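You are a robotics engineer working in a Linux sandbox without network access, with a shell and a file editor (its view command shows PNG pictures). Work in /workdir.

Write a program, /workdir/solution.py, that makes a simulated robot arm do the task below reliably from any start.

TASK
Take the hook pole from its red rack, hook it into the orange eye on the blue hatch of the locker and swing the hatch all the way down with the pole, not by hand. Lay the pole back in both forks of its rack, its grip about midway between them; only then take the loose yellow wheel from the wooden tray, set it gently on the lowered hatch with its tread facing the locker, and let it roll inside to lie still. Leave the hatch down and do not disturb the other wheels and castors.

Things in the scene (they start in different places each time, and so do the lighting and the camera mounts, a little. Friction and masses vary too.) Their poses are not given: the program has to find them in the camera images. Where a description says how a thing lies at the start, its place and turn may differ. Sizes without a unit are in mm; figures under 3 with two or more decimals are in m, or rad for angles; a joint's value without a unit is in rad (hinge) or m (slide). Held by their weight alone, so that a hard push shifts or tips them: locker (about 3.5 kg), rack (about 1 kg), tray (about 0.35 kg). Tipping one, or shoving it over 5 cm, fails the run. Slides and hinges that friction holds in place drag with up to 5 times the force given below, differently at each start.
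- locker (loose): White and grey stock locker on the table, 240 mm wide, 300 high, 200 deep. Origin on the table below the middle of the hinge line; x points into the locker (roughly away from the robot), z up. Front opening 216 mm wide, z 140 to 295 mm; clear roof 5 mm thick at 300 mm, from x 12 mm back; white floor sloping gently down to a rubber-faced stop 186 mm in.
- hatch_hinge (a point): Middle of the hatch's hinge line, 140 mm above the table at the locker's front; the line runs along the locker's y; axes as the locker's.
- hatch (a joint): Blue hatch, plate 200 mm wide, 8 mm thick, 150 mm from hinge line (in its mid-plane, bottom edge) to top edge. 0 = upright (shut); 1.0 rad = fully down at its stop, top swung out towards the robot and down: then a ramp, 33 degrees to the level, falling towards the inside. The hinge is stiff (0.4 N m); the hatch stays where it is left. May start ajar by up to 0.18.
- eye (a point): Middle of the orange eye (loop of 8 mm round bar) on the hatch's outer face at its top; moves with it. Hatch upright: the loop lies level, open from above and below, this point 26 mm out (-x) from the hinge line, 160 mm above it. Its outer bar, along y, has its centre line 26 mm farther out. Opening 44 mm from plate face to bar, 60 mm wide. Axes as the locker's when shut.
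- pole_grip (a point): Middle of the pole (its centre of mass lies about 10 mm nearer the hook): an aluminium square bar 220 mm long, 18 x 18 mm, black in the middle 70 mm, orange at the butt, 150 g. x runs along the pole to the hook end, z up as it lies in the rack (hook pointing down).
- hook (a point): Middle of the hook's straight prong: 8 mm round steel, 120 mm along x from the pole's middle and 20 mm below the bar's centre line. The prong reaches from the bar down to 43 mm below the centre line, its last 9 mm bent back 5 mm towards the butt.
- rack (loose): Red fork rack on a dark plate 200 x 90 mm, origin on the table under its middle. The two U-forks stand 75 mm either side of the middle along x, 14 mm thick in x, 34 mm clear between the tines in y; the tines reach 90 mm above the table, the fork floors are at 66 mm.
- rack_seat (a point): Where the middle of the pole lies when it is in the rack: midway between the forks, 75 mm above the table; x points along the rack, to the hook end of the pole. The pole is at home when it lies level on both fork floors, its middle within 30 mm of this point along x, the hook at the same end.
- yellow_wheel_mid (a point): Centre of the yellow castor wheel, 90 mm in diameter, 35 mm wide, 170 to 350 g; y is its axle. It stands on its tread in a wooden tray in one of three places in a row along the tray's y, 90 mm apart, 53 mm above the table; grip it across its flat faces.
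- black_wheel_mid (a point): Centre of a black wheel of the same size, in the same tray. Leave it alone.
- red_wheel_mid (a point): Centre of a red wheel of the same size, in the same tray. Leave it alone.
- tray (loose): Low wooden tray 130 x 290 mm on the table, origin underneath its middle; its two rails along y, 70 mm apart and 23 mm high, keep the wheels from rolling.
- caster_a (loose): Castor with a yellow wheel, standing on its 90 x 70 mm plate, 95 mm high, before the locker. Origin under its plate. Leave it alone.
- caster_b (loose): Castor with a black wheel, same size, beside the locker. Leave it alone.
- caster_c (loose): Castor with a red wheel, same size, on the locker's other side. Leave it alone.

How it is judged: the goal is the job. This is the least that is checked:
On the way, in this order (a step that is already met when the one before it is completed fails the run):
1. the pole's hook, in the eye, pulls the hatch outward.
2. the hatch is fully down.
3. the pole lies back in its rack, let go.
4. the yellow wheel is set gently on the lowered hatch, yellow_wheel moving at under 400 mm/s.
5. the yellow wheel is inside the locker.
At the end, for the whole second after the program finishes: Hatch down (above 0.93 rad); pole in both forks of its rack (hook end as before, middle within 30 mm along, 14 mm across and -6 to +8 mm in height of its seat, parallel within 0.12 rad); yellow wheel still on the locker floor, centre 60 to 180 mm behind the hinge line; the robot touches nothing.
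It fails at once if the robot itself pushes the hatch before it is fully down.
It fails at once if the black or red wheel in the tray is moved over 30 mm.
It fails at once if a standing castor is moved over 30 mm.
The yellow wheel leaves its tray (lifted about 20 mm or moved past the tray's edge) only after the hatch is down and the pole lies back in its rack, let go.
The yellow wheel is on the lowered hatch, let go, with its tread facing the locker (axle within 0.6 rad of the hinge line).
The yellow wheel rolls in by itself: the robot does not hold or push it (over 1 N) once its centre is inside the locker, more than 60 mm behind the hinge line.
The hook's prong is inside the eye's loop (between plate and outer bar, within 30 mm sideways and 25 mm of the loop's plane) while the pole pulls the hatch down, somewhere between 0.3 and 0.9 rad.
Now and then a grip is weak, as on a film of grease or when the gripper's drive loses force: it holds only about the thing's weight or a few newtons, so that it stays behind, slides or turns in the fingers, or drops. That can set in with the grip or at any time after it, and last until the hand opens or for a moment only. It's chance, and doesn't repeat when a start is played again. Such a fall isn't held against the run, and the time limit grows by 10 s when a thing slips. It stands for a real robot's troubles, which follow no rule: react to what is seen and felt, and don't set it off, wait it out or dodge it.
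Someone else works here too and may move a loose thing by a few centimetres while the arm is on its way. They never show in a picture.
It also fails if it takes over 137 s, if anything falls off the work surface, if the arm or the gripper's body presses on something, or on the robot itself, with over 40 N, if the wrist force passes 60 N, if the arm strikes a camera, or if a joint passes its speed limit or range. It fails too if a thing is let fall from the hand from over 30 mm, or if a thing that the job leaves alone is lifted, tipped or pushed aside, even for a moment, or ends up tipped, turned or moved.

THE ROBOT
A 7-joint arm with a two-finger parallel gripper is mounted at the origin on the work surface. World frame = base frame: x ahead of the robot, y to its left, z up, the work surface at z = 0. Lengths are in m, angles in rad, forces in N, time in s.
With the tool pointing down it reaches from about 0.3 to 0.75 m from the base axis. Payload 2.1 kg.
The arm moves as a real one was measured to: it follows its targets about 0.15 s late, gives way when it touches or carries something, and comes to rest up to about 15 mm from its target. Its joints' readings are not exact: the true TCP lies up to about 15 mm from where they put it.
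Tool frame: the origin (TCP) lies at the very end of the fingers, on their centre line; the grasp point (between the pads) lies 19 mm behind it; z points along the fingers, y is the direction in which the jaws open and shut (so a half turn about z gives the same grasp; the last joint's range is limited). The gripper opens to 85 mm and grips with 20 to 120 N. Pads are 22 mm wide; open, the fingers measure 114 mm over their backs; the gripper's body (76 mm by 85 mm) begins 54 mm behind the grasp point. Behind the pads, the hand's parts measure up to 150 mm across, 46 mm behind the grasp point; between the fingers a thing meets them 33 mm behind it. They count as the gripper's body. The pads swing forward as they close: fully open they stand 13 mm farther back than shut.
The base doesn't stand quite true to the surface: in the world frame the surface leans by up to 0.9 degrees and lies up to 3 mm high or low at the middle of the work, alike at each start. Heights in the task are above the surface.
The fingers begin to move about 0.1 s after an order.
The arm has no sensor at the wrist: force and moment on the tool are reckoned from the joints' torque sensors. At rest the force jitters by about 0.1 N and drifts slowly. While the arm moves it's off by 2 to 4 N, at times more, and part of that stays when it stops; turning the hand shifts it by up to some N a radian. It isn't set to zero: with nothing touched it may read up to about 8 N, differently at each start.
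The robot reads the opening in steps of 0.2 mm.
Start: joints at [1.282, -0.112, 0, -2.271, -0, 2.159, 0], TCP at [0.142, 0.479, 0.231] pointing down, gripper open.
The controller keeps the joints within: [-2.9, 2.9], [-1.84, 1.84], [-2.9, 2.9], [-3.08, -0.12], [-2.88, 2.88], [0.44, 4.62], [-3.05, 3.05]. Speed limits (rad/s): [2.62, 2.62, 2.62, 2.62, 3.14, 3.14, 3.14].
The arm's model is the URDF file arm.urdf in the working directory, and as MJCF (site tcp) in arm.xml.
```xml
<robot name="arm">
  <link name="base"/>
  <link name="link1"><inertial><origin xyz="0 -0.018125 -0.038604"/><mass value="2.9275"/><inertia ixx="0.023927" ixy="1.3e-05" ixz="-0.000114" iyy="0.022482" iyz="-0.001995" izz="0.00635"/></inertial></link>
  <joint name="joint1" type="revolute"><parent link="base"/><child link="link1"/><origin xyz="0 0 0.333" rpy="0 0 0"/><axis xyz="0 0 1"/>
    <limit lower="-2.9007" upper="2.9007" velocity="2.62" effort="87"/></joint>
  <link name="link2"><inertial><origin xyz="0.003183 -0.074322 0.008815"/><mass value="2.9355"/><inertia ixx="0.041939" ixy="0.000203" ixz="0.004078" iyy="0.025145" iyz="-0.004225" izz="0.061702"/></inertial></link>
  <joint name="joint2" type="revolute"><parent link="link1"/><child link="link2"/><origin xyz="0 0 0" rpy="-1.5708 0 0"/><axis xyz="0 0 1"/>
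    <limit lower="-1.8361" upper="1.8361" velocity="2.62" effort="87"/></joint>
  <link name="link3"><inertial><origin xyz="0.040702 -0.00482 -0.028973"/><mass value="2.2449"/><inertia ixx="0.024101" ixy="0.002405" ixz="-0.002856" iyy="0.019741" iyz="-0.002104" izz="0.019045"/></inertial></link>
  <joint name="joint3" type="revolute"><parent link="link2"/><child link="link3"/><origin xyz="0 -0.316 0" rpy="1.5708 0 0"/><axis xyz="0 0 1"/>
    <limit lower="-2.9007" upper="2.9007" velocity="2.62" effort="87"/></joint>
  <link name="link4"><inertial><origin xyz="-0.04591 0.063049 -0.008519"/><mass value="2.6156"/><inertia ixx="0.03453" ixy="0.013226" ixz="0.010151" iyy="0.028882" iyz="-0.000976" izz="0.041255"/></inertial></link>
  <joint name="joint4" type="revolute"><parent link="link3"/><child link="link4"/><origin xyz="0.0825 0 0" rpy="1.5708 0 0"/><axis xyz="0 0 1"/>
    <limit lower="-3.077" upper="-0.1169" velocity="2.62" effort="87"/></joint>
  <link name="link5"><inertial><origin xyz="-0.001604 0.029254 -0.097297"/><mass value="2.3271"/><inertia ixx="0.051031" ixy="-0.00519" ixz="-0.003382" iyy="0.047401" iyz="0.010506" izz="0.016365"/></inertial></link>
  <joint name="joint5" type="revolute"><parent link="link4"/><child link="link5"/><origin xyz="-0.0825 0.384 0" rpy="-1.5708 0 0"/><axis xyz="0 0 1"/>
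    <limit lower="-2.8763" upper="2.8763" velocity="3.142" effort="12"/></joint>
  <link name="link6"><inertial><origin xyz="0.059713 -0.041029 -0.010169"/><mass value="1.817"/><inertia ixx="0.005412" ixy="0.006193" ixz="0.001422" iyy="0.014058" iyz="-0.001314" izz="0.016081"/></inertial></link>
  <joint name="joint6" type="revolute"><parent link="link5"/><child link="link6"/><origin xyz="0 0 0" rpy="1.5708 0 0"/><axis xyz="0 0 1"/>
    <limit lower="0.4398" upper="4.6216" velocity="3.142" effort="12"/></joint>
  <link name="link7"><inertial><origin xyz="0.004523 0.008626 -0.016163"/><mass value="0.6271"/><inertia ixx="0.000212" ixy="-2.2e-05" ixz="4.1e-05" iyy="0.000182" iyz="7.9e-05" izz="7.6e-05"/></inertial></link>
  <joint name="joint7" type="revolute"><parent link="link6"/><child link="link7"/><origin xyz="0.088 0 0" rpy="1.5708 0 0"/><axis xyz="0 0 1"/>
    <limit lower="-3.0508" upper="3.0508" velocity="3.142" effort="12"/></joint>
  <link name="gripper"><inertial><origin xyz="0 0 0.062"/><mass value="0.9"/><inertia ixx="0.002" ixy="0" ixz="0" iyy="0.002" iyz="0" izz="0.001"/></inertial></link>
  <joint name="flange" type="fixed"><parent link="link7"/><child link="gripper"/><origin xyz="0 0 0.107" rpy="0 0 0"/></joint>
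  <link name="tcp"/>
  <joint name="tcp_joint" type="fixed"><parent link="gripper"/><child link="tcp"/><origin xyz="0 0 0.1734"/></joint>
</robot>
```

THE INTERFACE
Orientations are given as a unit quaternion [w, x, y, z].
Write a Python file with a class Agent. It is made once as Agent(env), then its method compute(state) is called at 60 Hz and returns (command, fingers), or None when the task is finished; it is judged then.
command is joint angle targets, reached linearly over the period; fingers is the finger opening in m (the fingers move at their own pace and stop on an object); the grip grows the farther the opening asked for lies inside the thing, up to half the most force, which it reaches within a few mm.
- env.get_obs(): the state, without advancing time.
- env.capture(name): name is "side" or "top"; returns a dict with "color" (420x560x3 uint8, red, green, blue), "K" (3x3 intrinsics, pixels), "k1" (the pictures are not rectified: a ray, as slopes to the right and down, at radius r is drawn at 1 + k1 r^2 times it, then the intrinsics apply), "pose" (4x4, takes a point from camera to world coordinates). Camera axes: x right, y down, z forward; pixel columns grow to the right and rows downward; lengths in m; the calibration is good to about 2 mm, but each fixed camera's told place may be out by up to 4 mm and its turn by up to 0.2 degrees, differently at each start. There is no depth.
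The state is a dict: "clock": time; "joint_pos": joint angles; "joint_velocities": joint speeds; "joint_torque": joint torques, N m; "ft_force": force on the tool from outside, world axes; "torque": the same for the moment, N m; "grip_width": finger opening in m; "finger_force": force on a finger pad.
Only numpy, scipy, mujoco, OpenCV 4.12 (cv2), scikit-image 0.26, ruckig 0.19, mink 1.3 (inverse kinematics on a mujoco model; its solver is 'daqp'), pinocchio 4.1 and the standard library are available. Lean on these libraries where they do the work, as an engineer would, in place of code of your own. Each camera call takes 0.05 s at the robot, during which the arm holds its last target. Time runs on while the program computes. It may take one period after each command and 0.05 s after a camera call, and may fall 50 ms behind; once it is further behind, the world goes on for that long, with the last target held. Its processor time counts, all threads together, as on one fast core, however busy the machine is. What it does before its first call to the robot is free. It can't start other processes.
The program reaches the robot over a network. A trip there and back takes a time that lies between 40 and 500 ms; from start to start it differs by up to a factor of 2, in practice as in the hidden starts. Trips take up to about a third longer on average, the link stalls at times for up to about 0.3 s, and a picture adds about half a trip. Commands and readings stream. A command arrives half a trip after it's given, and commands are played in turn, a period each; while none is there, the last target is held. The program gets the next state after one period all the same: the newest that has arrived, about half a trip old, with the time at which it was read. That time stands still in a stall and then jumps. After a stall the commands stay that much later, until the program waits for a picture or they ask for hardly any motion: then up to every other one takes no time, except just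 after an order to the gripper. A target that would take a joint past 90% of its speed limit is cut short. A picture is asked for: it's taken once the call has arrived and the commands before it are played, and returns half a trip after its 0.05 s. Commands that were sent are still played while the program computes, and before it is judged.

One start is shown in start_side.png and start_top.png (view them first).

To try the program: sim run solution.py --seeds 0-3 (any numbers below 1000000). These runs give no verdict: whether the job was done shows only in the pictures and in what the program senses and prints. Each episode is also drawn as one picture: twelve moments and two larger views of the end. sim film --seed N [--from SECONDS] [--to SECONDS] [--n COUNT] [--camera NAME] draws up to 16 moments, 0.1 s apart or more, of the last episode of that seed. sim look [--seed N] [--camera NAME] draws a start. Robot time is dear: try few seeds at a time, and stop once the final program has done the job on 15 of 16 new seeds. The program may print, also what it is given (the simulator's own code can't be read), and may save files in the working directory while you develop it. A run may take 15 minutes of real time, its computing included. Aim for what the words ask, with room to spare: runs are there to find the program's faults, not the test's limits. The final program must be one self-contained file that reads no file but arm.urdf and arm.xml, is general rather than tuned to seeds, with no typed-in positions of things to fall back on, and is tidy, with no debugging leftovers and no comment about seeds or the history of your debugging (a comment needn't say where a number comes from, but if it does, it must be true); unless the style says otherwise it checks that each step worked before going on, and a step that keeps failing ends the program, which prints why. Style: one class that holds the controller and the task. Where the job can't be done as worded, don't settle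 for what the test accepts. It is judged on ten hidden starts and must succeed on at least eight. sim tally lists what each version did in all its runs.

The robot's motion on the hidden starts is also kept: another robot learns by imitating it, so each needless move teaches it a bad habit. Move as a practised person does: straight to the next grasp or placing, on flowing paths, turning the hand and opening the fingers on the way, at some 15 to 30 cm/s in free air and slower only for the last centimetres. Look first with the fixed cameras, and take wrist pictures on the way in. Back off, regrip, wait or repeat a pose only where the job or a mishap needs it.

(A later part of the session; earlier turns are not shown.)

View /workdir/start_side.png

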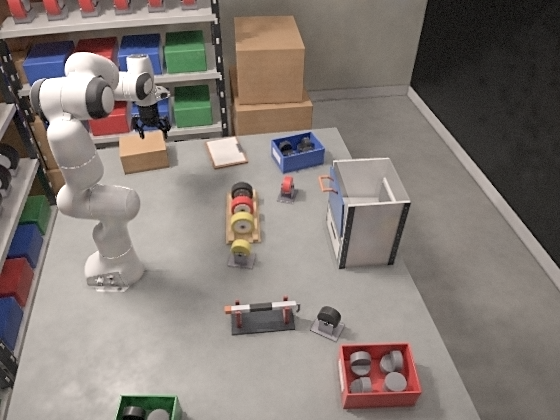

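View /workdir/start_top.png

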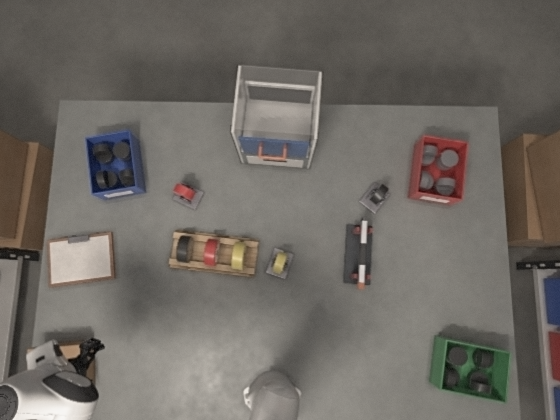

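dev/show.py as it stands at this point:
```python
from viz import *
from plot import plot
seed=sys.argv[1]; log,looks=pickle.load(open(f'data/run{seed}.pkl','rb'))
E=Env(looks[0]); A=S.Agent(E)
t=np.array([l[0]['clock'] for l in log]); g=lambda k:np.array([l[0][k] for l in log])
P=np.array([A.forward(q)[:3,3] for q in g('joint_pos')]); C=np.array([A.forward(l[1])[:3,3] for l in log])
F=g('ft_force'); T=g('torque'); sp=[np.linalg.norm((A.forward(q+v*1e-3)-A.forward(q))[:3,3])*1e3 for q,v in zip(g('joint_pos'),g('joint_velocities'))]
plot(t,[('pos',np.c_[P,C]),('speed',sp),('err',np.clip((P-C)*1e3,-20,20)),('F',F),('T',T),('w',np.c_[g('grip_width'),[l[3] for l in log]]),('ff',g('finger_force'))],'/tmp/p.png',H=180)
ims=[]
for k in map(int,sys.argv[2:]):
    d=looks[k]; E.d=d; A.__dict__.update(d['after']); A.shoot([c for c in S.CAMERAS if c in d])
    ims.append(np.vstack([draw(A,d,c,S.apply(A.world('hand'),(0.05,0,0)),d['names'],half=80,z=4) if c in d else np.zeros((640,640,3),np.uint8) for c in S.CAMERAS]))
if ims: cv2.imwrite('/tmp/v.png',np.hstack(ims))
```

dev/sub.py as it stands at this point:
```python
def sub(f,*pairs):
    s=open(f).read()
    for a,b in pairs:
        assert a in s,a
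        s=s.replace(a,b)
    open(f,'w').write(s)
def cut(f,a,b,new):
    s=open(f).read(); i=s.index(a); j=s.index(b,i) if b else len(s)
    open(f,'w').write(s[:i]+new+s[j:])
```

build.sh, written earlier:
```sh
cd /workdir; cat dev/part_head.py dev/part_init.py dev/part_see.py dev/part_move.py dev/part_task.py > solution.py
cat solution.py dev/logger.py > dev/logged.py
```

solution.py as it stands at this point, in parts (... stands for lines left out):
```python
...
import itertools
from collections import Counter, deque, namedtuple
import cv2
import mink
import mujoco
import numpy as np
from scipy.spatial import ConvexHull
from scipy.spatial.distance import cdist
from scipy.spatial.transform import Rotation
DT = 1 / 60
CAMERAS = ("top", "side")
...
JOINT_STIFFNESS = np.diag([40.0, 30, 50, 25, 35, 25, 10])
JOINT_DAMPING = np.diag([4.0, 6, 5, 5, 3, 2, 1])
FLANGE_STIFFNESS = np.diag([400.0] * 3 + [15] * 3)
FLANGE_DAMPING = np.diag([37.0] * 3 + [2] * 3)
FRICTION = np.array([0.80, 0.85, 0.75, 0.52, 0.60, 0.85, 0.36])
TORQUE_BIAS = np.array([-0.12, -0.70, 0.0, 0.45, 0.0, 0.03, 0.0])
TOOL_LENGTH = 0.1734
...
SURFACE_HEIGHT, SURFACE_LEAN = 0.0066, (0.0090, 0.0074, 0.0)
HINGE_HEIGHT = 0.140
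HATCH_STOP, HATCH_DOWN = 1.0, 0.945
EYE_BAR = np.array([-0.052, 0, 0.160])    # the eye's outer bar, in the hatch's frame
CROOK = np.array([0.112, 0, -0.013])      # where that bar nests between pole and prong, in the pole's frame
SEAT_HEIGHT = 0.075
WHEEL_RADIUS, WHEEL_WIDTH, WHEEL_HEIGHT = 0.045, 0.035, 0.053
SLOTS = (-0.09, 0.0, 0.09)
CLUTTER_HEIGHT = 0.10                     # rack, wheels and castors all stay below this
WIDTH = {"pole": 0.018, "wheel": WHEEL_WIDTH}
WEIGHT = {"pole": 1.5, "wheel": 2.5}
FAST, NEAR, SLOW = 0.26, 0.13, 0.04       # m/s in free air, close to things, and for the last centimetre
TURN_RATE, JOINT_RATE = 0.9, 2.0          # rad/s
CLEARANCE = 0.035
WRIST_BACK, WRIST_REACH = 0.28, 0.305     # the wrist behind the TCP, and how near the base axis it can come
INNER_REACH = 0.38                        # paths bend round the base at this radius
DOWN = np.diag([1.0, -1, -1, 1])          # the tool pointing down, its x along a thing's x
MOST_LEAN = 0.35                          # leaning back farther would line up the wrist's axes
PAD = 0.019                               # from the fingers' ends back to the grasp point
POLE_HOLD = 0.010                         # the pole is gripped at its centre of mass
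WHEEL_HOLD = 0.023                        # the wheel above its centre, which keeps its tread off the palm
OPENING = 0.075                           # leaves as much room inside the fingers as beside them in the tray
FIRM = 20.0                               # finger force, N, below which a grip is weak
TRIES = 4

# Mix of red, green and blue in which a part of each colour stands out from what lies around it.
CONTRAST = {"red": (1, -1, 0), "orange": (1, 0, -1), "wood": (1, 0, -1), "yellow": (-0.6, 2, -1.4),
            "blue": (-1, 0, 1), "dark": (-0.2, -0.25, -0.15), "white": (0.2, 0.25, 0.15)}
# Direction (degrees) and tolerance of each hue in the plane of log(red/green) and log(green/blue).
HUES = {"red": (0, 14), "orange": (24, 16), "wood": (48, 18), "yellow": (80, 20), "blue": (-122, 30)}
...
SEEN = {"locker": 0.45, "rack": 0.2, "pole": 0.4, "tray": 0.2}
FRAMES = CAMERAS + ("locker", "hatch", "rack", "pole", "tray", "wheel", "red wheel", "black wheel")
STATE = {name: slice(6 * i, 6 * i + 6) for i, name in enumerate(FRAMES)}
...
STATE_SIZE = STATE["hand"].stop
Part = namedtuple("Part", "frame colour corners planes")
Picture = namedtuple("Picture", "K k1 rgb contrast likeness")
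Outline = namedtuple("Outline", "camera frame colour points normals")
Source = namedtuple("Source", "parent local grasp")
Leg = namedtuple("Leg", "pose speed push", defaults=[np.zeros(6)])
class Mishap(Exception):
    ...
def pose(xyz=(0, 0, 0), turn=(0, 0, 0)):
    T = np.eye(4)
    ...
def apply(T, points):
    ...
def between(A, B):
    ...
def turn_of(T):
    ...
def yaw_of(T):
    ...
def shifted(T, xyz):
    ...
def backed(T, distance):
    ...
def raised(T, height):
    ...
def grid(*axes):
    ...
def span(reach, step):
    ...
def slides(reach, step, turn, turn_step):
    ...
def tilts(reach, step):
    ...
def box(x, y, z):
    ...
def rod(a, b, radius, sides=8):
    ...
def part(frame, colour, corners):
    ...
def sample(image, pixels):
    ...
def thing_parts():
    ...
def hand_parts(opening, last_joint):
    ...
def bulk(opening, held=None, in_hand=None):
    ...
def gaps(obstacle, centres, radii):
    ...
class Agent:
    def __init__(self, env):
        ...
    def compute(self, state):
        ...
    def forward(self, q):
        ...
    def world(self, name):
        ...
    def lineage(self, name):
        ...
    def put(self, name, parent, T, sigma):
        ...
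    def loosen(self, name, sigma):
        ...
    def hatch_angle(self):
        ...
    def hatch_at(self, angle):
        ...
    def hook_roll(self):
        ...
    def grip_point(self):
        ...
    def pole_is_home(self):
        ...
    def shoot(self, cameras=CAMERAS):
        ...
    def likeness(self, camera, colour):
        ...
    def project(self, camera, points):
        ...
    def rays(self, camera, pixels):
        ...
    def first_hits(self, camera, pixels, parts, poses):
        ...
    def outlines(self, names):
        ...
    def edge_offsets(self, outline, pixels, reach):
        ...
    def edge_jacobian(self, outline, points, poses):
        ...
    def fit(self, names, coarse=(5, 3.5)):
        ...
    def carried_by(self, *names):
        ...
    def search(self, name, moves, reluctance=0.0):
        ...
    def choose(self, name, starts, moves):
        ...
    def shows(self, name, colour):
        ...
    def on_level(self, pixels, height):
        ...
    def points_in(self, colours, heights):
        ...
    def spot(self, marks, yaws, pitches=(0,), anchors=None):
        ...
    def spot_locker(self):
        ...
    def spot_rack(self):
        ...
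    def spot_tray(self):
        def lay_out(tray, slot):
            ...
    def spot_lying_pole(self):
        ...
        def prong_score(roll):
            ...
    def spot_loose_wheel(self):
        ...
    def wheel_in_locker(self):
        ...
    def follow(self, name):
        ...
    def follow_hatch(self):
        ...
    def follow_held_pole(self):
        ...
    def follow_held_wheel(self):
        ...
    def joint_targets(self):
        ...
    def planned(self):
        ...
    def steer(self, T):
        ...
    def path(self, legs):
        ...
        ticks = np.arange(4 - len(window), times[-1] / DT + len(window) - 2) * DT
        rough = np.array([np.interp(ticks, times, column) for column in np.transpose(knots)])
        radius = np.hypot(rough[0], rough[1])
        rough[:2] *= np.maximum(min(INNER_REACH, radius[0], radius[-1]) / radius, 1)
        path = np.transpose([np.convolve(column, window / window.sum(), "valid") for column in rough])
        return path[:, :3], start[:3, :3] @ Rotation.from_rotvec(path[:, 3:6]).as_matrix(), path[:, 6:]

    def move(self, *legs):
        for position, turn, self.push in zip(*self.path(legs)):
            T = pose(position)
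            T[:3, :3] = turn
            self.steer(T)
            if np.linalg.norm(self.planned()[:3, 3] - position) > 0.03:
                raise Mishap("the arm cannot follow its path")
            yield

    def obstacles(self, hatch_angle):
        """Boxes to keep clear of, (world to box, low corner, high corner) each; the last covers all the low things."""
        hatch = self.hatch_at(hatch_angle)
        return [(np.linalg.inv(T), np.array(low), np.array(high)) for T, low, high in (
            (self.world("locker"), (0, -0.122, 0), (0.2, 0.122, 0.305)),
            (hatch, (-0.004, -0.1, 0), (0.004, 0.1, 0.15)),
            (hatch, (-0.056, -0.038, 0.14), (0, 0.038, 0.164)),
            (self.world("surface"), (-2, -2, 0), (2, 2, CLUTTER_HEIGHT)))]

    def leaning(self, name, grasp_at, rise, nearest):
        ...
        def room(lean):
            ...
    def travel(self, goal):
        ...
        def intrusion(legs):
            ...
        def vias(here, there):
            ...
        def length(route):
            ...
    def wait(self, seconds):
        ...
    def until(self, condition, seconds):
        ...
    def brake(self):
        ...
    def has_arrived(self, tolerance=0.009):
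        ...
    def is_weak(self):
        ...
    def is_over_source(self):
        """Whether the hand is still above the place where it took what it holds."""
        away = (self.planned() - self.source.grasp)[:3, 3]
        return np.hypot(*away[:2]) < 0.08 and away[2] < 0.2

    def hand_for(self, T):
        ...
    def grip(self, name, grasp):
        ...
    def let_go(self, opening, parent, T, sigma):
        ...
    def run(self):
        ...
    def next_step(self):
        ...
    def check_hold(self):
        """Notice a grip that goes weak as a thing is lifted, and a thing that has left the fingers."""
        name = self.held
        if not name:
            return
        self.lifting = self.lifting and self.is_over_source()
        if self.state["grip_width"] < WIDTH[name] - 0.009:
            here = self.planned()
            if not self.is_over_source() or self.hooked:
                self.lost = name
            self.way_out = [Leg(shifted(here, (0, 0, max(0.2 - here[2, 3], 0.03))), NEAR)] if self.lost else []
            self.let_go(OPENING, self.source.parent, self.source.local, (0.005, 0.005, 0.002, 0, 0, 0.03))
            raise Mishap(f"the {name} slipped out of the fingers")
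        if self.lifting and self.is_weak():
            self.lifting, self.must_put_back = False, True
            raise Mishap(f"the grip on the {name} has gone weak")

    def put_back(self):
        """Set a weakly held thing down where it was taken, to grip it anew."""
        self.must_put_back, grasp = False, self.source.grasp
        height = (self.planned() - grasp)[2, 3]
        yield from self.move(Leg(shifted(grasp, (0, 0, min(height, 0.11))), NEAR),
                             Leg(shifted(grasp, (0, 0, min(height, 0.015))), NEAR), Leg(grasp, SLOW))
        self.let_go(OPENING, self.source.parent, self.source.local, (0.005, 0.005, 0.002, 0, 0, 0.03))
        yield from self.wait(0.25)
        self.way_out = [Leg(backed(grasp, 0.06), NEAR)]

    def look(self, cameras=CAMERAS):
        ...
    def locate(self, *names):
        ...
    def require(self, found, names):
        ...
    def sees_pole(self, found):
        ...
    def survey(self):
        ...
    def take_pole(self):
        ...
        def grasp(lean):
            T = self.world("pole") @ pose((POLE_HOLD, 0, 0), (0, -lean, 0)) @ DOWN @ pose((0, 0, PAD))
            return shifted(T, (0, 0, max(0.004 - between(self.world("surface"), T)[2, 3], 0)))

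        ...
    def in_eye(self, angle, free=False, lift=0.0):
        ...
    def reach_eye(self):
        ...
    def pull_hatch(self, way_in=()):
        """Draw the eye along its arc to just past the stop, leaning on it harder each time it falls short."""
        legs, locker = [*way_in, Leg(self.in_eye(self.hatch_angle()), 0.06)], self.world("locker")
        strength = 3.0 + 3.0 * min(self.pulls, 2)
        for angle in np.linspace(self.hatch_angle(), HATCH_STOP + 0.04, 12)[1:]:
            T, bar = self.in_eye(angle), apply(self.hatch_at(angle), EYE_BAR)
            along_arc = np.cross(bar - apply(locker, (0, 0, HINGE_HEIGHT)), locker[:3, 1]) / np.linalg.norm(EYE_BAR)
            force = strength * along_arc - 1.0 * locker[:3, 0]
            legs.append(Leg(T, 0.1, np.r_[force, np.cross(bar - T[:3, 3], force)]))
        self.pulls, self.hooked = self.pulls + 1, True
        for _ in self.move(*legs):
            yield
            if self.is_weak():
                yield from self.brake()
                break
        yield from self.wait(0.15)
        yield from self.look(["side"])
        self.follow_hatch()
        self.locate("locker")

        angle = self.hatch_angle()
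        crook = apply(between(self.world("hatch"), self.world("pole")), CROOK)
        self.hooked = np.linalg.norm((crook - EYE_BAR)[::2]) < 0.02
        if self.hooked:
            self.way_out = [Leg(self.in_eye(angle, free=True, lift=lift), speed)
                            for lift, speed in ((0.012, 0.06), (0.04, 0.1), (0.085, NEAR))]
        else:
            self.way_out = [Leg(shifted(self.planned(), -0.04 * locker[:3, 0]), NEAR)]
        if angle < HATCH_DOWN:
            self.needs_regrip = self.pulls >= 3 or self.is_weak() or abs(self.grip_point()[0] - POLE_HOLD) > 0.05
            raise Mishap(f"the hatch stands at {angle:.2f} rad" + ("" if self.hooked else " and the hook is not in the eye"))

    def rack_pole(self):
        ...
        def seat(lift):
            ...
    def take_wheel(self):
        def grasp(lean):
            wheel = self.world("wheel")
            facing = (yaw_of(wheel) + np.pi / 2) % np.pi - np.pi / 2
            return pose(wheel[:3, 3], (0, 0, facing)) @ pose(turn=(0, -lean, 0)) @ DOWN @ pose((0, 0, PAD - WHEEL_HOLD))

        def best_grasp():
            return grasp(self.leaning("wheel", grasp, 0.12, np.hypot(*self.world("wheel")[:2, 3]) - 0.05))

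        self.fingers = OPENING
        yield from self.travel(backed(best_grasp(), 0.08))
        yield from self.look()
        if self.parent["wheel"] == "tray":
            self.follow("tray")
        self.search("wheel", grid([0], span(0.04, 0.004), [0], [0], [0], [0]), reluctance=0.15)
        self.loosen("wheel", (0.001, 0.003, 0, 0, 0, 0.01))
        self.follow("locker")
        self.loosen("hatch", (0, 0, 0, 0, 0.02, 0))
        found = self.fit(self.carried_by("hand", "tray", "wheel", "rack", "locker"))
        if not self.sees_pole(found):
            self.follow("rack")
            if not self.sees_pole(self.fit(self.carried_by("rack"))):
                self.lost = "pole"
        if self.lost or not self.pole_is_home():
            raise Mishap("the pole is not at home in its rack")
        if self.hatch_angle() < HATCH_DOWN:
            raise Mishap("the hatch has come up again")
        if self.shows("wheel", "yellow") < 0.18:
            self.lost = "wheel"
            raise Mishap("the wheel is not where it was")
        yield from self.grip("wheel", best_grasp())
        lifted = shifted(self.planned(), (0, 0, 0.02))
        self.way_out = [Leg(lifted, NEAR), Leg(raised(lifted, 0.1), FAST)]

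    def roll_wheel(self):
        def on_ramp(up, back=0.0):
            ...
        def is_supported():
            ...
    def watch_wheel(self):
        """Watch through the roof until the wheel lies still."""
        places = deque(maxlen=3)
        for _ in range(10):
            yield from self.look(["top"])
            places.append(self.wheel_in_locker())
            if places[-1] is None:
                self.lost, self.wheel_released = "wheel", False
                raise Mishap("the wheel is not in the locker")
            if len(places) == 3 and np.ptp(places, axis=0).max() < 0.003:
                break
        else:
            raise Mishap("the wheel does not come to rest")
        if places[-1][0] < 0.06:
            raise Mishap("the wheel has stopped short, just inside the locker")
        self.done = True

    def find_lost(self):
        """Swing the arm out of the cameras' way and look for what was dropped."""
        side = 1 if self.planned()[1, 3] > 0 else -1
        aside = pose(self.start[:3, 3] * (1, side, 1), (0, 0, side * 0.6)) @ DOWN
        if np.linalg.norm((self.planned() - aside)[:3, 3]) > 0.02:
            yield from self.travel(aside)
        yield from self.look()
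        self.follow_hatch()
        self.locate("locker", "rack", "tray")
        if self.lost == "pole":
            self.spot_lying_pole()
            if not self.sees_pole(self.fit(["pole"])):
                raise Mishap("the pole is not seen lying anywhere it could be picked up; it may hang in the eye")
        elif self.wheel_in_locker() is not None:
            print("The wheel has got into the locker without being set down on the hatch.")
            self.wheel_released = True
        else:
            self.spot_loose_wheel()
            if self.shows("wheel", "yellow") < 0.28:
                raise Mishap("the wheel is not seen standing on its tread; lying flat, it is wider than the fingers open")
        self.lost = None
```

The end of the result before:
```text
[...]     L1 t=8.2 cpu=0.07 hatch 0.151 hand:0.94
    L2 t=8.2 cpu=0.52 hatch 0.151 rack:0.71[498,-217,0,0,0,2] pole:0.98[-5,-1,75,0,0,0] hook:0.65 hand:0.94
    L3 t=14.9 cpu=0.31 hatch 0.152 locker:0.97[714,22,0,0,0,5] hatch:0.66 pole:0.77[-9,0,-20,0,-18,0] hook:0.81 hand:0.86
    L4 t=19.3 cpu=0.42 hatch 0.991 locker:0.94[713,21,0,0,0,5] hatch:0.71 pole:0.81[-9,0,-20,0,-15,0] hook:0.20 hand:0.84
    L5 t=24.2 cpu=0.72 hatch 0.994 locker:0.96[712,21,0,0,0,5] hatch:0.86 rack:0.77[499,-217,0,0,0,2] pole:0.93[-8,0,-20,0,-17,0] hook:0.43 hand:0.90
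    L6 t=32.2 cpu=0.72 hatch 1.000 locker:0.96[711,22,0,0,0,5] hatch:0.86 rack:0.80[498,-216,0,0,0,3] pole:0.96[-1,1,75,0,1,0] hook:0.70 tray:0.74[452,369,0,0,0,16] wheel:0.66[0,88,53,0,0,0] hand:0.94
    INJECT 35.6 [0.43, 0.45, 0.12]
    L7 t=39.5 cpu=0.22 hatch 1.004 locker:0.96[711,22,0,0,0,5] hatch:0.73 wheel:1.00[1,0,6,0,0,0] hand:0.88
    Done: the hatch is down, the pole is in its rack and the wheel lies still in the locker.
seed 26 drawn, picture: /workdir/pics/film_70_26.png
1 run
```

```bash
cd /workdir; python dev/show.py 24 13 14 15
```

View /tmp/p.png

View /tmp/v.png

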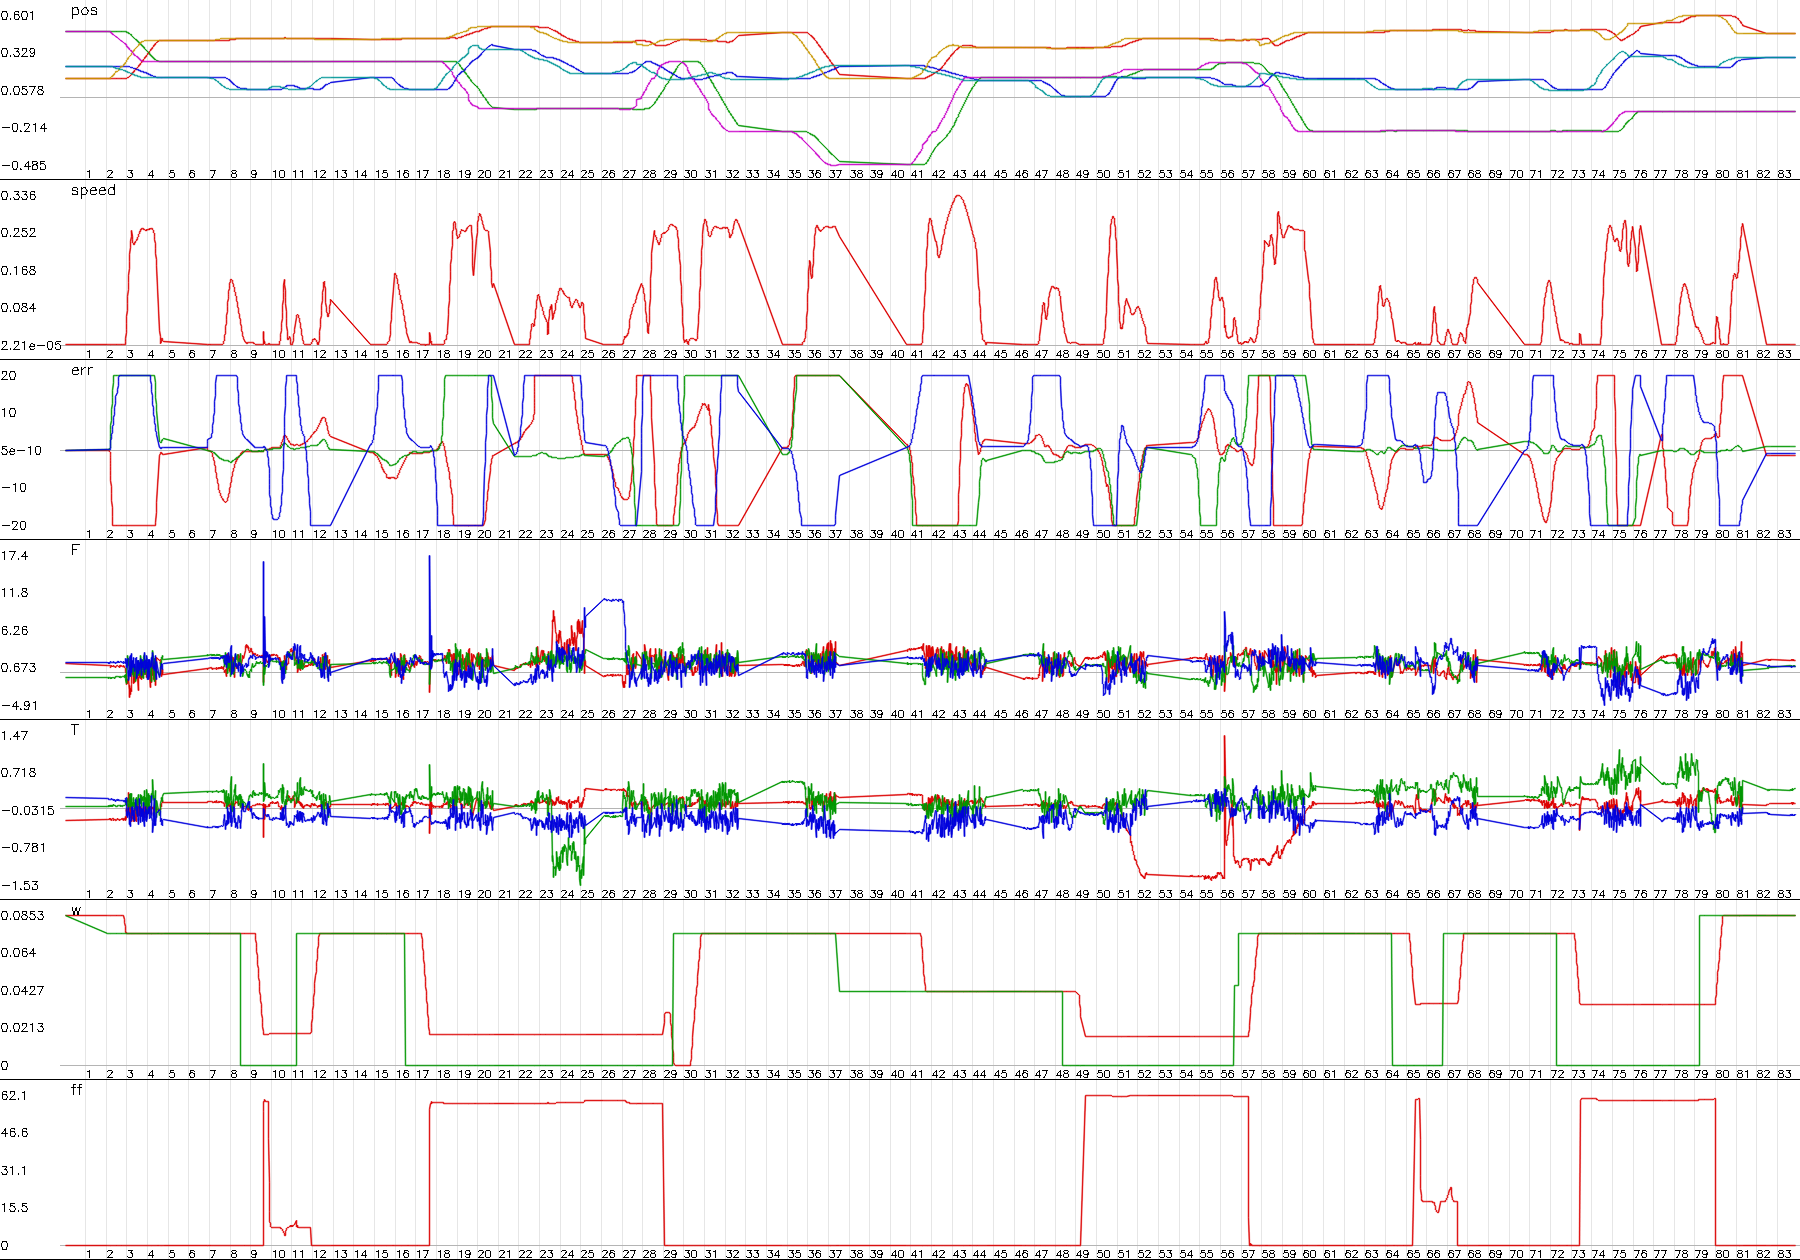

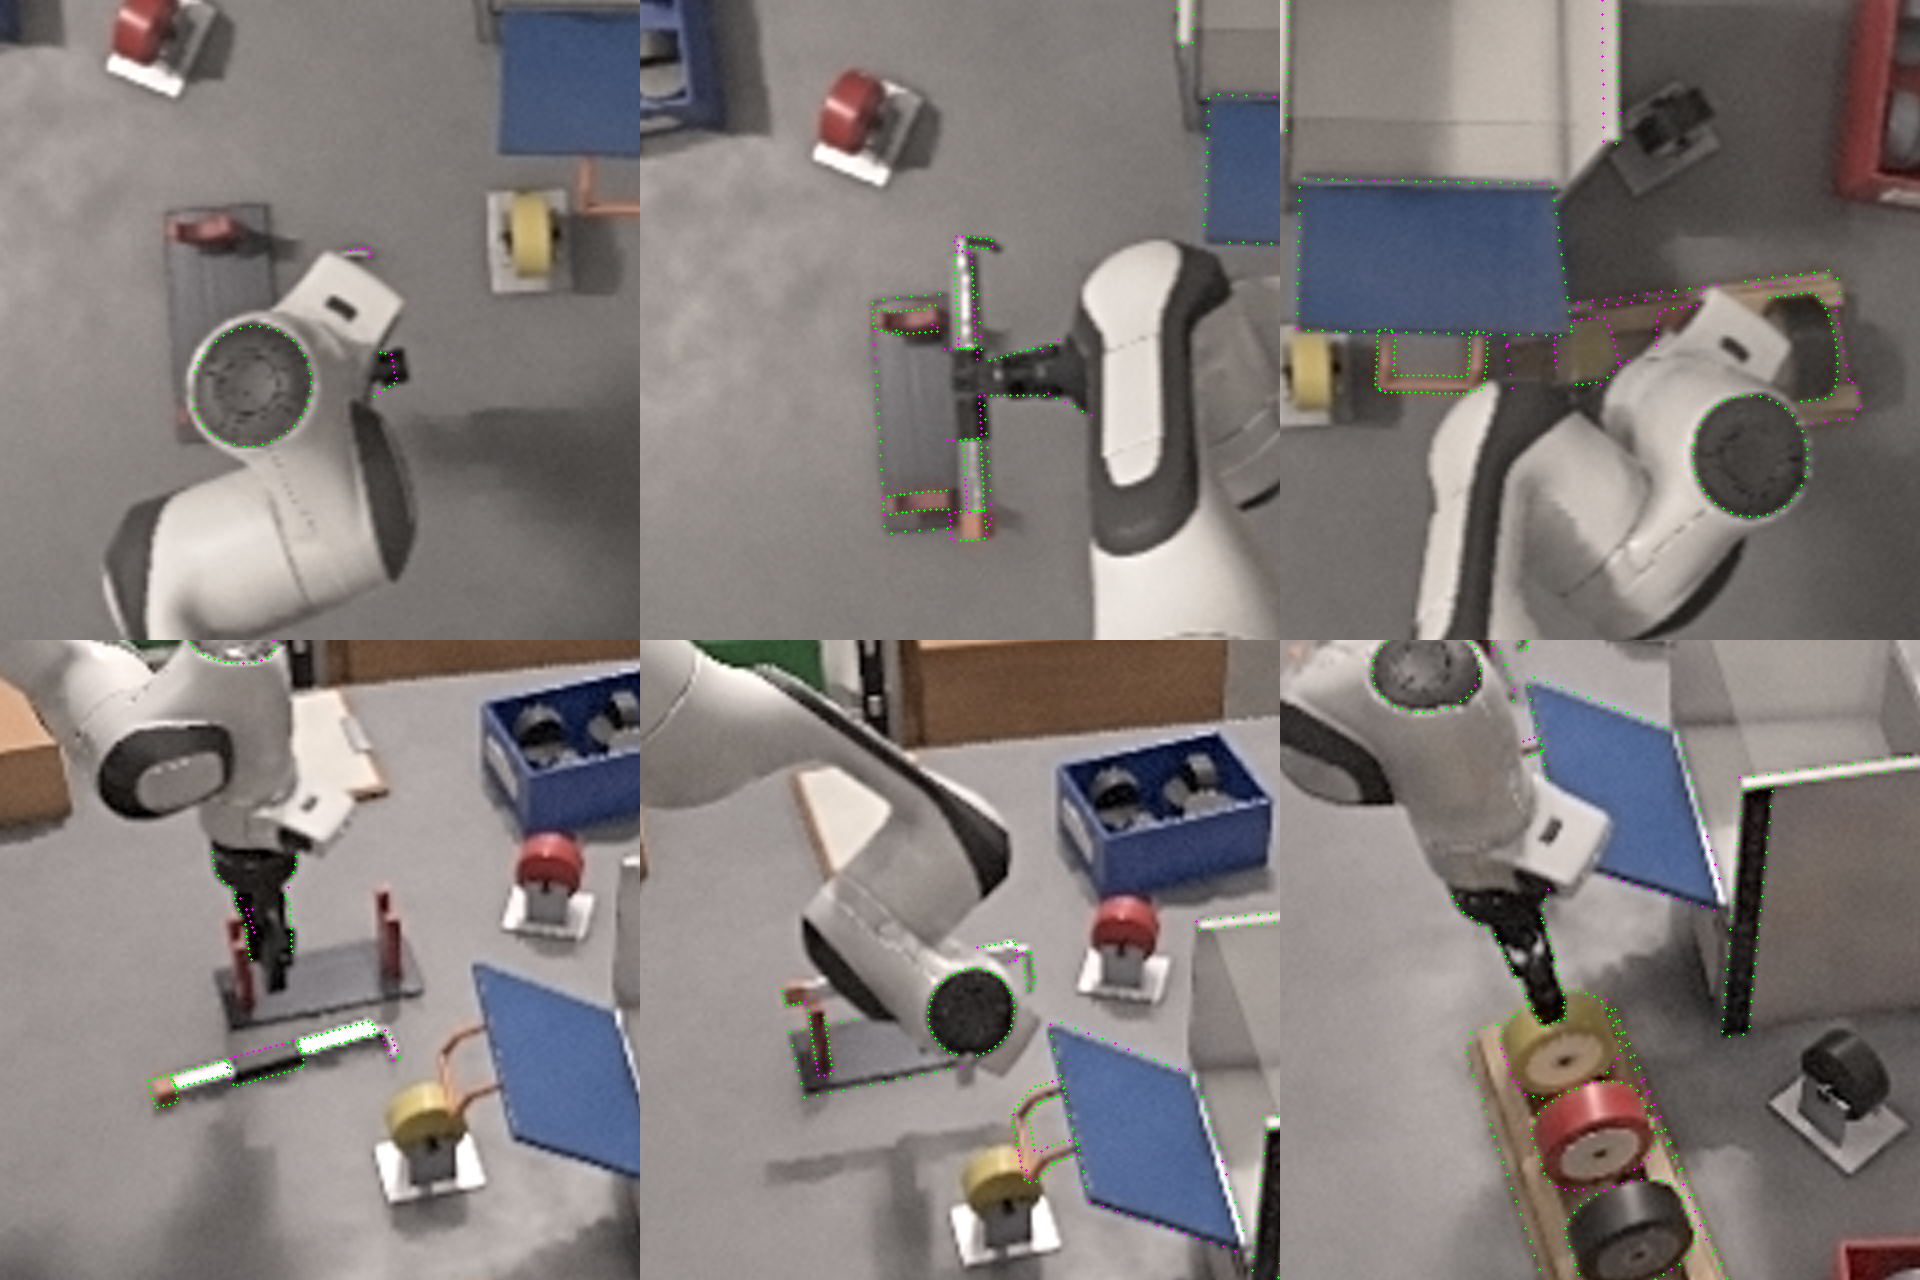

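```bash
cd /workdir; python - <<'E'
import sys; sys.path.insert(0,'/workdir/dev')
from sub import *
S='dev/part_see.py'; T='dev/part_task.py'; H='dev/part_head.py'; M='dev/part_move.py'
sub(H,('FIRM = 20.0','FIRM = 40.0'))
cut(M,'    def move(','    def obstacles','''    def move(self, *legs):
        """Follow the legs; where the joints cannot keep up, the path waits for them."""
        for position, turn, self.push in zip(*self.path(legs)):
            T = pose(position)
            T[:3, :3] = turn
            for _ in range(round(1.0 / DT)):
                self.steer(T)
                yield
                if np.linalg.norm(self.planned()[:3, 3] - position) < 0.008:
                    break
            else:
                raise Mishap("the arm cannot follow its path")

''')
sub(M,('< 0.08 and away[2]','< 0.1 and away[2]'))
sub(T,('''            if not self.is_over_source() or self.hooked:
                self.lost = name
''','''            self.lost = None if self.lifting or self.must_put_back else name
'''),('it stayed behind','it stayed behind') if False else ('self.must_put_back, grasp = False, self.source.grasp','grasp = self.source.grasp'),
('max(0.004 - between','max(-between'),
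('[Leg(shifted(self.planned(), -0.04 * locker[:3, 0]), NEAR)]','[Leg(shifted(self.planned(), (0, 0, 0.05) - 0.02 * locker[:3, 0]), NEAR)]'),
('self.lost, self.wheel_released = "wheel", False','self.lost = "wheel"'),
('''            print("The wheel has got into the locker without being set down on the hatch.")
            self.wheel_released = True
        else:
''','''            if not self.wheel_released:
                print("The wheel has got into the locker without being set down on the hatch.")
            self.wheel_released = True
        else:
            self.wheel_released = False
'''))
E
sh dev/build.sh; cat -n solution.py | sed -n '1,215p'
```

```bash
cd /workdir; cat -n solution.py | sed -n '215,560p' | cut -c5-
```

```bash
cd /workdir; cat -n solution.py | sed -n '560,1100p' | cut -c5-
```

```text
     1	"""Open the locker's hatch with the hook pole, rack the pole, and roll the yellow wheel in.
     2	
     3	Seeing: the things and the robot's hand are modelled as coloured convex parts. Their outlines are
     4	fitted to both fixed cameras in one Kalman filter, which also estimates the cameras' mounting errors
     5	and the joints' reading errors, so that the hand and the things are known in the same frame.
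     6	
     7	Moving: smoothed Cartesian paths, followed by inverse kinematics. The arm is a soft spring with joint
     8	friction, so each joint target is led by the stretch that friction, inertia and the load will take up.
     9	"""
    10	import itertools
    11	from collections import Counter, deque, namedtuple
    12	
    13	import cv2
    14	import mink
    15	import mujoco
    16	import numpy as np
    17	from scipy.spatial import ConvexHull
    18	from scipy.spatial.distance import cdist
    19	from scipy.spatial.transform import Rotation
    20	
    21	DT = 1 / 60
    22	CAMERAS = ("top", "side")
    23	
    24	# The arm's spring, damper and friction, matched to its logged motion.
    25	JOINT_STIFFNESS = np.diag([40.0, 30, 50, 25, 35, 25, 10])
    26	JOINT_DAMPING = np.diag([4.0, 6, 5, 5, 3, 2, 1])
    27	FLANGE_STIFFNESS = np.diag([400.0] * 3 + [15] * 3)
    28	FLANGE_DAMPING = np.diag([37.0] * 3 + [2] * 3)
    29	FRICTION = np.array([0.80, 0.85, 0.75, 0.52, 0.60, 0.85, 0.36])
    30	TORQUE_BIAS = np.array([-0.12, -0.70, 0.0, 0.45, 0.0, 0.03, 0.0])
    31	TOOL_LENGTH = 0.1734
    32	
    33	# How the work surface lies in the base frame (the same at each start), measured with the cameras.
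    34	SURFACE_HEIGHT, SURFACE_LEAN = 0.0066, (0.0090, 0.0074, 0.0)
    35	
    36	HINGE_HEIGHT = 0.140
    37	HATCH_STOP, HATCH_DOWN = 1.0, 0.945
    38	EYE_BAR = np.array([-0.052, 0, 0.160])    # the eye's outer bar, in the hatch's frame
    39	CROOK = np.array([0.112, 0, -0.013])      # where that bar nests between pole and prong, in the pole's frame
    40	SEAT_HEIGHT = 0.075
    41	WHEEL_RADIUS, WHEEL_WIDTH, WHEEL_HEIGHT = 0.045, 0.035, 0.053
    42	SLOTS = (-0.09, 0.0, 0.09)
    43	CLUTTER_HEIGHT = 0.10                     # rack, wheels and castors all stay below this
    44	WIDTH = {"pole": 0.018, "wheel": WHEEL_WIDTH}
    45	WEIGHT = {"pole": 1.5, "wheel": 2.5}
    46	
    47	FAST, NEAR, SLOW = 0.26, 0.13, 0.04       # m/s in free air, close to things, and for the last centimetre
    48	TURN_RATE, JOINT_RATE = 0.9, 2.0          # rad/s
    49	CLEARANCE = 0.035
    50	WRIST_BACK, WRIST_REACH = 0.28, 0.305     # the wrist behind the TCP, and how near the base axis it can come
    51	INNER_REACH = 0.38                        # paths bend round the base at this radius
    52	DOWN = np.diag([1.0, -1, -1, 1])          # the tool pointing down, its x along a thing's x
    53	MOST_LEAN = 0.35                          # leaning back farther would line up the wrist's axes
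    54	PAD = 0.019                               # from the fingers' ends back to the grasp point
    55	POLE_HOLD = 0.010                         # the pole is gripped at its centre of mass
    56	WHEEL_HOLD = 0.023                        # the wheel above its centre, which keeps its tread off the palm
    57	OPENING = 0.075                           # leaves as much room inside the fingers as beside them in the tray
    58	FIRM = 40.0                               # finger force, N, below which a grip is weak
    59	TRIES = 4
    60	
    61	# Mix of red, green and blue in which a part of each colour stands out from what lies around it.
    62	CONTRAST = {"red": (1, -1, 0), "orange": (1, 0, -1), "wood": (1, 0, -1), "yellow": (-0.6, 2, -1.4),
    63	            "blue": (-1, 0, 1), "dark": (-0.2, -0.25, -0.15), "white": (0.2, 0.25, 0.15)}
    64	# Direction (degrees) and tolerance of each hue in the plane of log(red/green) and log(green/blue).
    65	HUES = {"red": (0, 14), "orange": (24, 16), "wood": (48, 18), "yellow": (80, 20), "blue": (-122, 30)}
    66	
    67	# The least share of a thing's outline that must be found for it to count as seen.
    68	SEEN = {"locker": 0.45, "rack": 0.2, "pole": 0.4, "tray": 0.2}
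    69	
    70	FRAMES = CAMERAS + ("locker", "hatch", "rack", "pole", "tray", "wheel", "red wheel", "black wheel")
    71	STATE = {name: slice(6 * i, 6 * i + 6) for i, name in enumerate(FRAMES)}
    72	STATE["hand"] = slice(6 * len(FRAMES), 6 * len(FRAMES) + 7)
    73	STATE_SIZE = STATE["hand"].stop
    74	
    75	Part = namedtuple("Part", "frame colour corners planes")
    76	Picture = namedtuple("Picture", "K k1 rgb contrast likeness")
    77	Outline = namedtuple("Outline", "camera frame colour points normals")
    78	Source = namedtuple("Source", "parent local grasp")
    79	Leg = namedtuple("Leg", "pose speed push", defaults=[np.zeros(6)])
    80	
    81	
    82	class Mishap(Exception):
    83	    """A step did not work; the message says why."""
    84	
    85	
    86	def pose(xyz=(0, 0, 0), turn=(0, 0, 0)):
    87	    T = np.eye(4)
    88	    T[:3, :3] = cv2.Rodrigues(np.array(turn, float))[0]
    89	    T[:3, 3] = xyz
    90	    return T
    91	
    92	
    93	def apply(T, points):
    94	    return np.asarray(points) @ T[:3, :3].T + T[:3, 3]
    95	
    96	
    97	def between(A, B):
    98	    """Pose B as seen from pose A."""
    99	    return np.linalg.solve(A, B)
   100	
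   101	
   102	def turn_of(T):
   103	    return Rotation.from_matrix(T[:3, :3]).as_rotvec()
   104	
   105	
   106	def yaw_of(T):
   107	    return np.arctan2(T[1, 0], T[0, 0])
   108	
   109	
   110	def shifted(T, xyz):
   111	    return pose(xyz) @ T
   112	
   113	
   114	def backed(T, distance):
   115	    """A tool pose drawn back along its fingers."""
   116	    return T @ pose((0, 0, -distance))
   117	
   118	
   119	def raised(T, height):
   120	    """A tool pose drawn back along its fingers until it is higher by some height."""
   121	    return backed(T, height / max(-T[2, 2], 0.7))
   122	
   123	
   124	def grid(*axes):
   125	    return np.stack(np.meshgrid(*axes, indexing="ij"), -1).reshape(-1, len(axes))
   126	
   127	
   128	def span(reach, step):
   129	    return np.arange(-round(reach / step), round(reach / step) + 1) * step
   130	
   131	
   132	def slides(reach, step, turn, turn_step):
   133	    """A grid of moves over a level surface, as rows of shift and turn."""
   134	    return grid(span(reach, step), span(reach, step), [0], [0], [0], span(turn, turn_step))
   135	
   136	
   137	def tilts(reach, step):
   138	    return grid([0], [0], [0], [0], span(reach, step), [0])
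   139	
   140	
   141	def box(x, y, z):
   142	    return np.array(list(itertools.product(x, y, z)), float)
   143	
   144	
   145	def rod(a, b, radius, sides=8):
   146	    a, b = np.array(a, float), np.array(b, float)
   147	    across = np.linalg.svd((b - a)[None])[2][1:]
   148	    angles = np.arange(sides) * 2 * np.pi / sides
   149	    ring = radius * np.c_[np.cos(angles), np.sin(angles)] @ across
   150	    return np.r_[a + ring, b + ring]
   151	
   152	
   153	def part(frame, colour, corners):
   154	    """A convex part; one without a colour only hides what lies behind it."""
   155	    return Part(frame, colour, corners, np.unique(ConvexHull(corners).equations.round(6), axis=0))
   156	
   157	
   158	def sample(image, pixels):
   159	    flat = np.asarray(pixels, np.float32).reshape(len(pixels), -1, 2)
   160	    return cv2.remap(image, flat, None, cv2.INTER_LINEAR).reshape(pixels.shape[:-1])
   161	
   162	
   163	def thing_parts():
   164	    eye_bar = 0.0065    # the cameras blur colour, so the eye looks thicker than it is
   165	    parts = [
   166	        part("locker", None, box((0, 0.2), (-0.108, 0.108), (0, 0.13))),
   167	        part("hatch", "blue", box((-0.004, 0.004), (-0.1, 0.1), (0, 0.15))),
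   168	        part("hatch", "orange", rod((-0.052, -0.036, 0.16), (-0.052, 0.036, 0.16), eye_bar)),
   169	        part("rack", "dark", box((-0.1, 0.1), (-0.045, 0.045), (0, 0.008))),
   170	        part("pole", "orange", box((-0.111, -0.09), (-0.0095, 0.0095), (-0.0095, 0.0095))),
   171	        part("pole", "dark", box((-0.035, 0.035), (-0.0095, 0.0095), (-0.0095, 0.0095))),
   172	        part("hook", "dark", rod((0.12, 0, -0.004), (0.119, 0, -0.04), 0.004)),
   173	        part("tray", "wood", box((-0.065, 0.065), (-0.145, 0.145), (0, 0.008))),
   174	    ]
   175	    for length in ((-0.09, -0.035), (0.035, 0.11)):    # of the bare metal, only the top is reliably bright
   176	        parts += [part("pole", "white", box(length, (-0.009, 0.009), (0.008, 0.009))),
   177	                  part("pole", None, box(length, (-0.009, 0.009), (-0.009, 0.008)))]
   178	    for s in (-1, 1):
   179	        parts += [
   180	            part("locker", None, box((0, 0.2), (s * 0.110, s * 0.12), (0, 0.298))),
   181	            part("locker", "white", box((0, 0.2), (s * 0.110, s * 0.12), (0.298, 0.3))),
   182	            part("locker", "dark", box((0.1 + s * 0.1, 0.1 + s * 0.078), (-0.122, -0.12), (0, 0.298))),
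   183	            part("hatch", "orange", rod((-0.052, s * 0.034, 0.16), (-0.026, s * 0.034, 0.16), eye_bar)),
   184	            part("hatch", "orange", rod((-0.026, s * 0.034, 0.16), (-0.009, s * 0.034, 0.145), eye_bar)),
   185	            part("tray", "wood", box((s * 0.035, s * 0.058), (-0.145, 0.145), (0.008, 0.023))),
   186	            part("rack", "red", box((s * 0.068, s * 0.082), (-0.017, 0.017), (0.008, 0.066))),
   187	        ]
   188	        parts += [part("rack", "red", box((s * 0.068, s * 0.082), (t * 0.017, t * 0.027), (0.008, 0.09)))
   189	                  for t in (-1, 1)]
   190	    tyre = rod((0, -WHEEL_WIDTH / 2, 0), (0, WHEEL_WIDTH / 2, 0), WHEEL_RADIUS, 24)
   191	    return parts + [part("wheel", "yellow", tyre), part("red wheel", "red", tyre), part("black wheel", "dark", tyre)]
   192	
   193	
   194	def hand_parts(opening, last_joint):
   195	    """The gripper and the wrist above it, with its dark round cap, in the tool frame."""
   196	    flange = -TOOL_LENGTH
   197	    tip = np.sqrt(0.057 ** 2 - (opening / 2 - 0.005) ** 2) - 0.058
   198	    cap = pose(turn=(0, 0, -last_joint)) @ pose((0.002, 0, flange - 0.175), (0, -0.21, 0))
   199	    body = np.r_[rod((0, 0, flange), (0, 0, flange + 0.042), 0.036, 16),
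   200	                 box((-0.013, 0.013), (-0.03, 0.03), (flange + 0.07,))]
   201	    parts = [
   202	        part("hand", "dark", apply(cap, rod((0, 0, -0.002), (0, 0, 0), 0.0335, 24))),
   203	        part("hand", "dark", body),
   204	        part("hand", None, rod((0, 0, flange - 0.16), (0, 0, flange), 0.043, 12)),
   205	        part("hand", None, rod((0.02, 0.02, flange - 0.03), (0.065, 0.065, flange - 0.03), 0.032)),
   206	    ]
   207	    for s in (-1, 1):
   208	        pad = s * opening / 2
   209	        linkage = np.r_[box((-0.017, 0.017), (s * 0.008, s * 0.04), (flange + 0.066,)),
   210	                        box((-0.01, 0.01), (s * (0.044 + 0.33 * opening),), (flange + 0.095 - 0.45 * opening,)),
   211	                        box((-0.011, 0.011), (pad + s * 0.014, pad + s * 0.029), (tip - 0.043,))]
   212	        finger = box((-0.0095, 0.0095), (pad, pad + s * 0.008), (tip - 0.04, tip))
   213	        parts += [part("hand", "dark", linkage), part("hand", "dark", finger)]
   214	    return parts
   215
```

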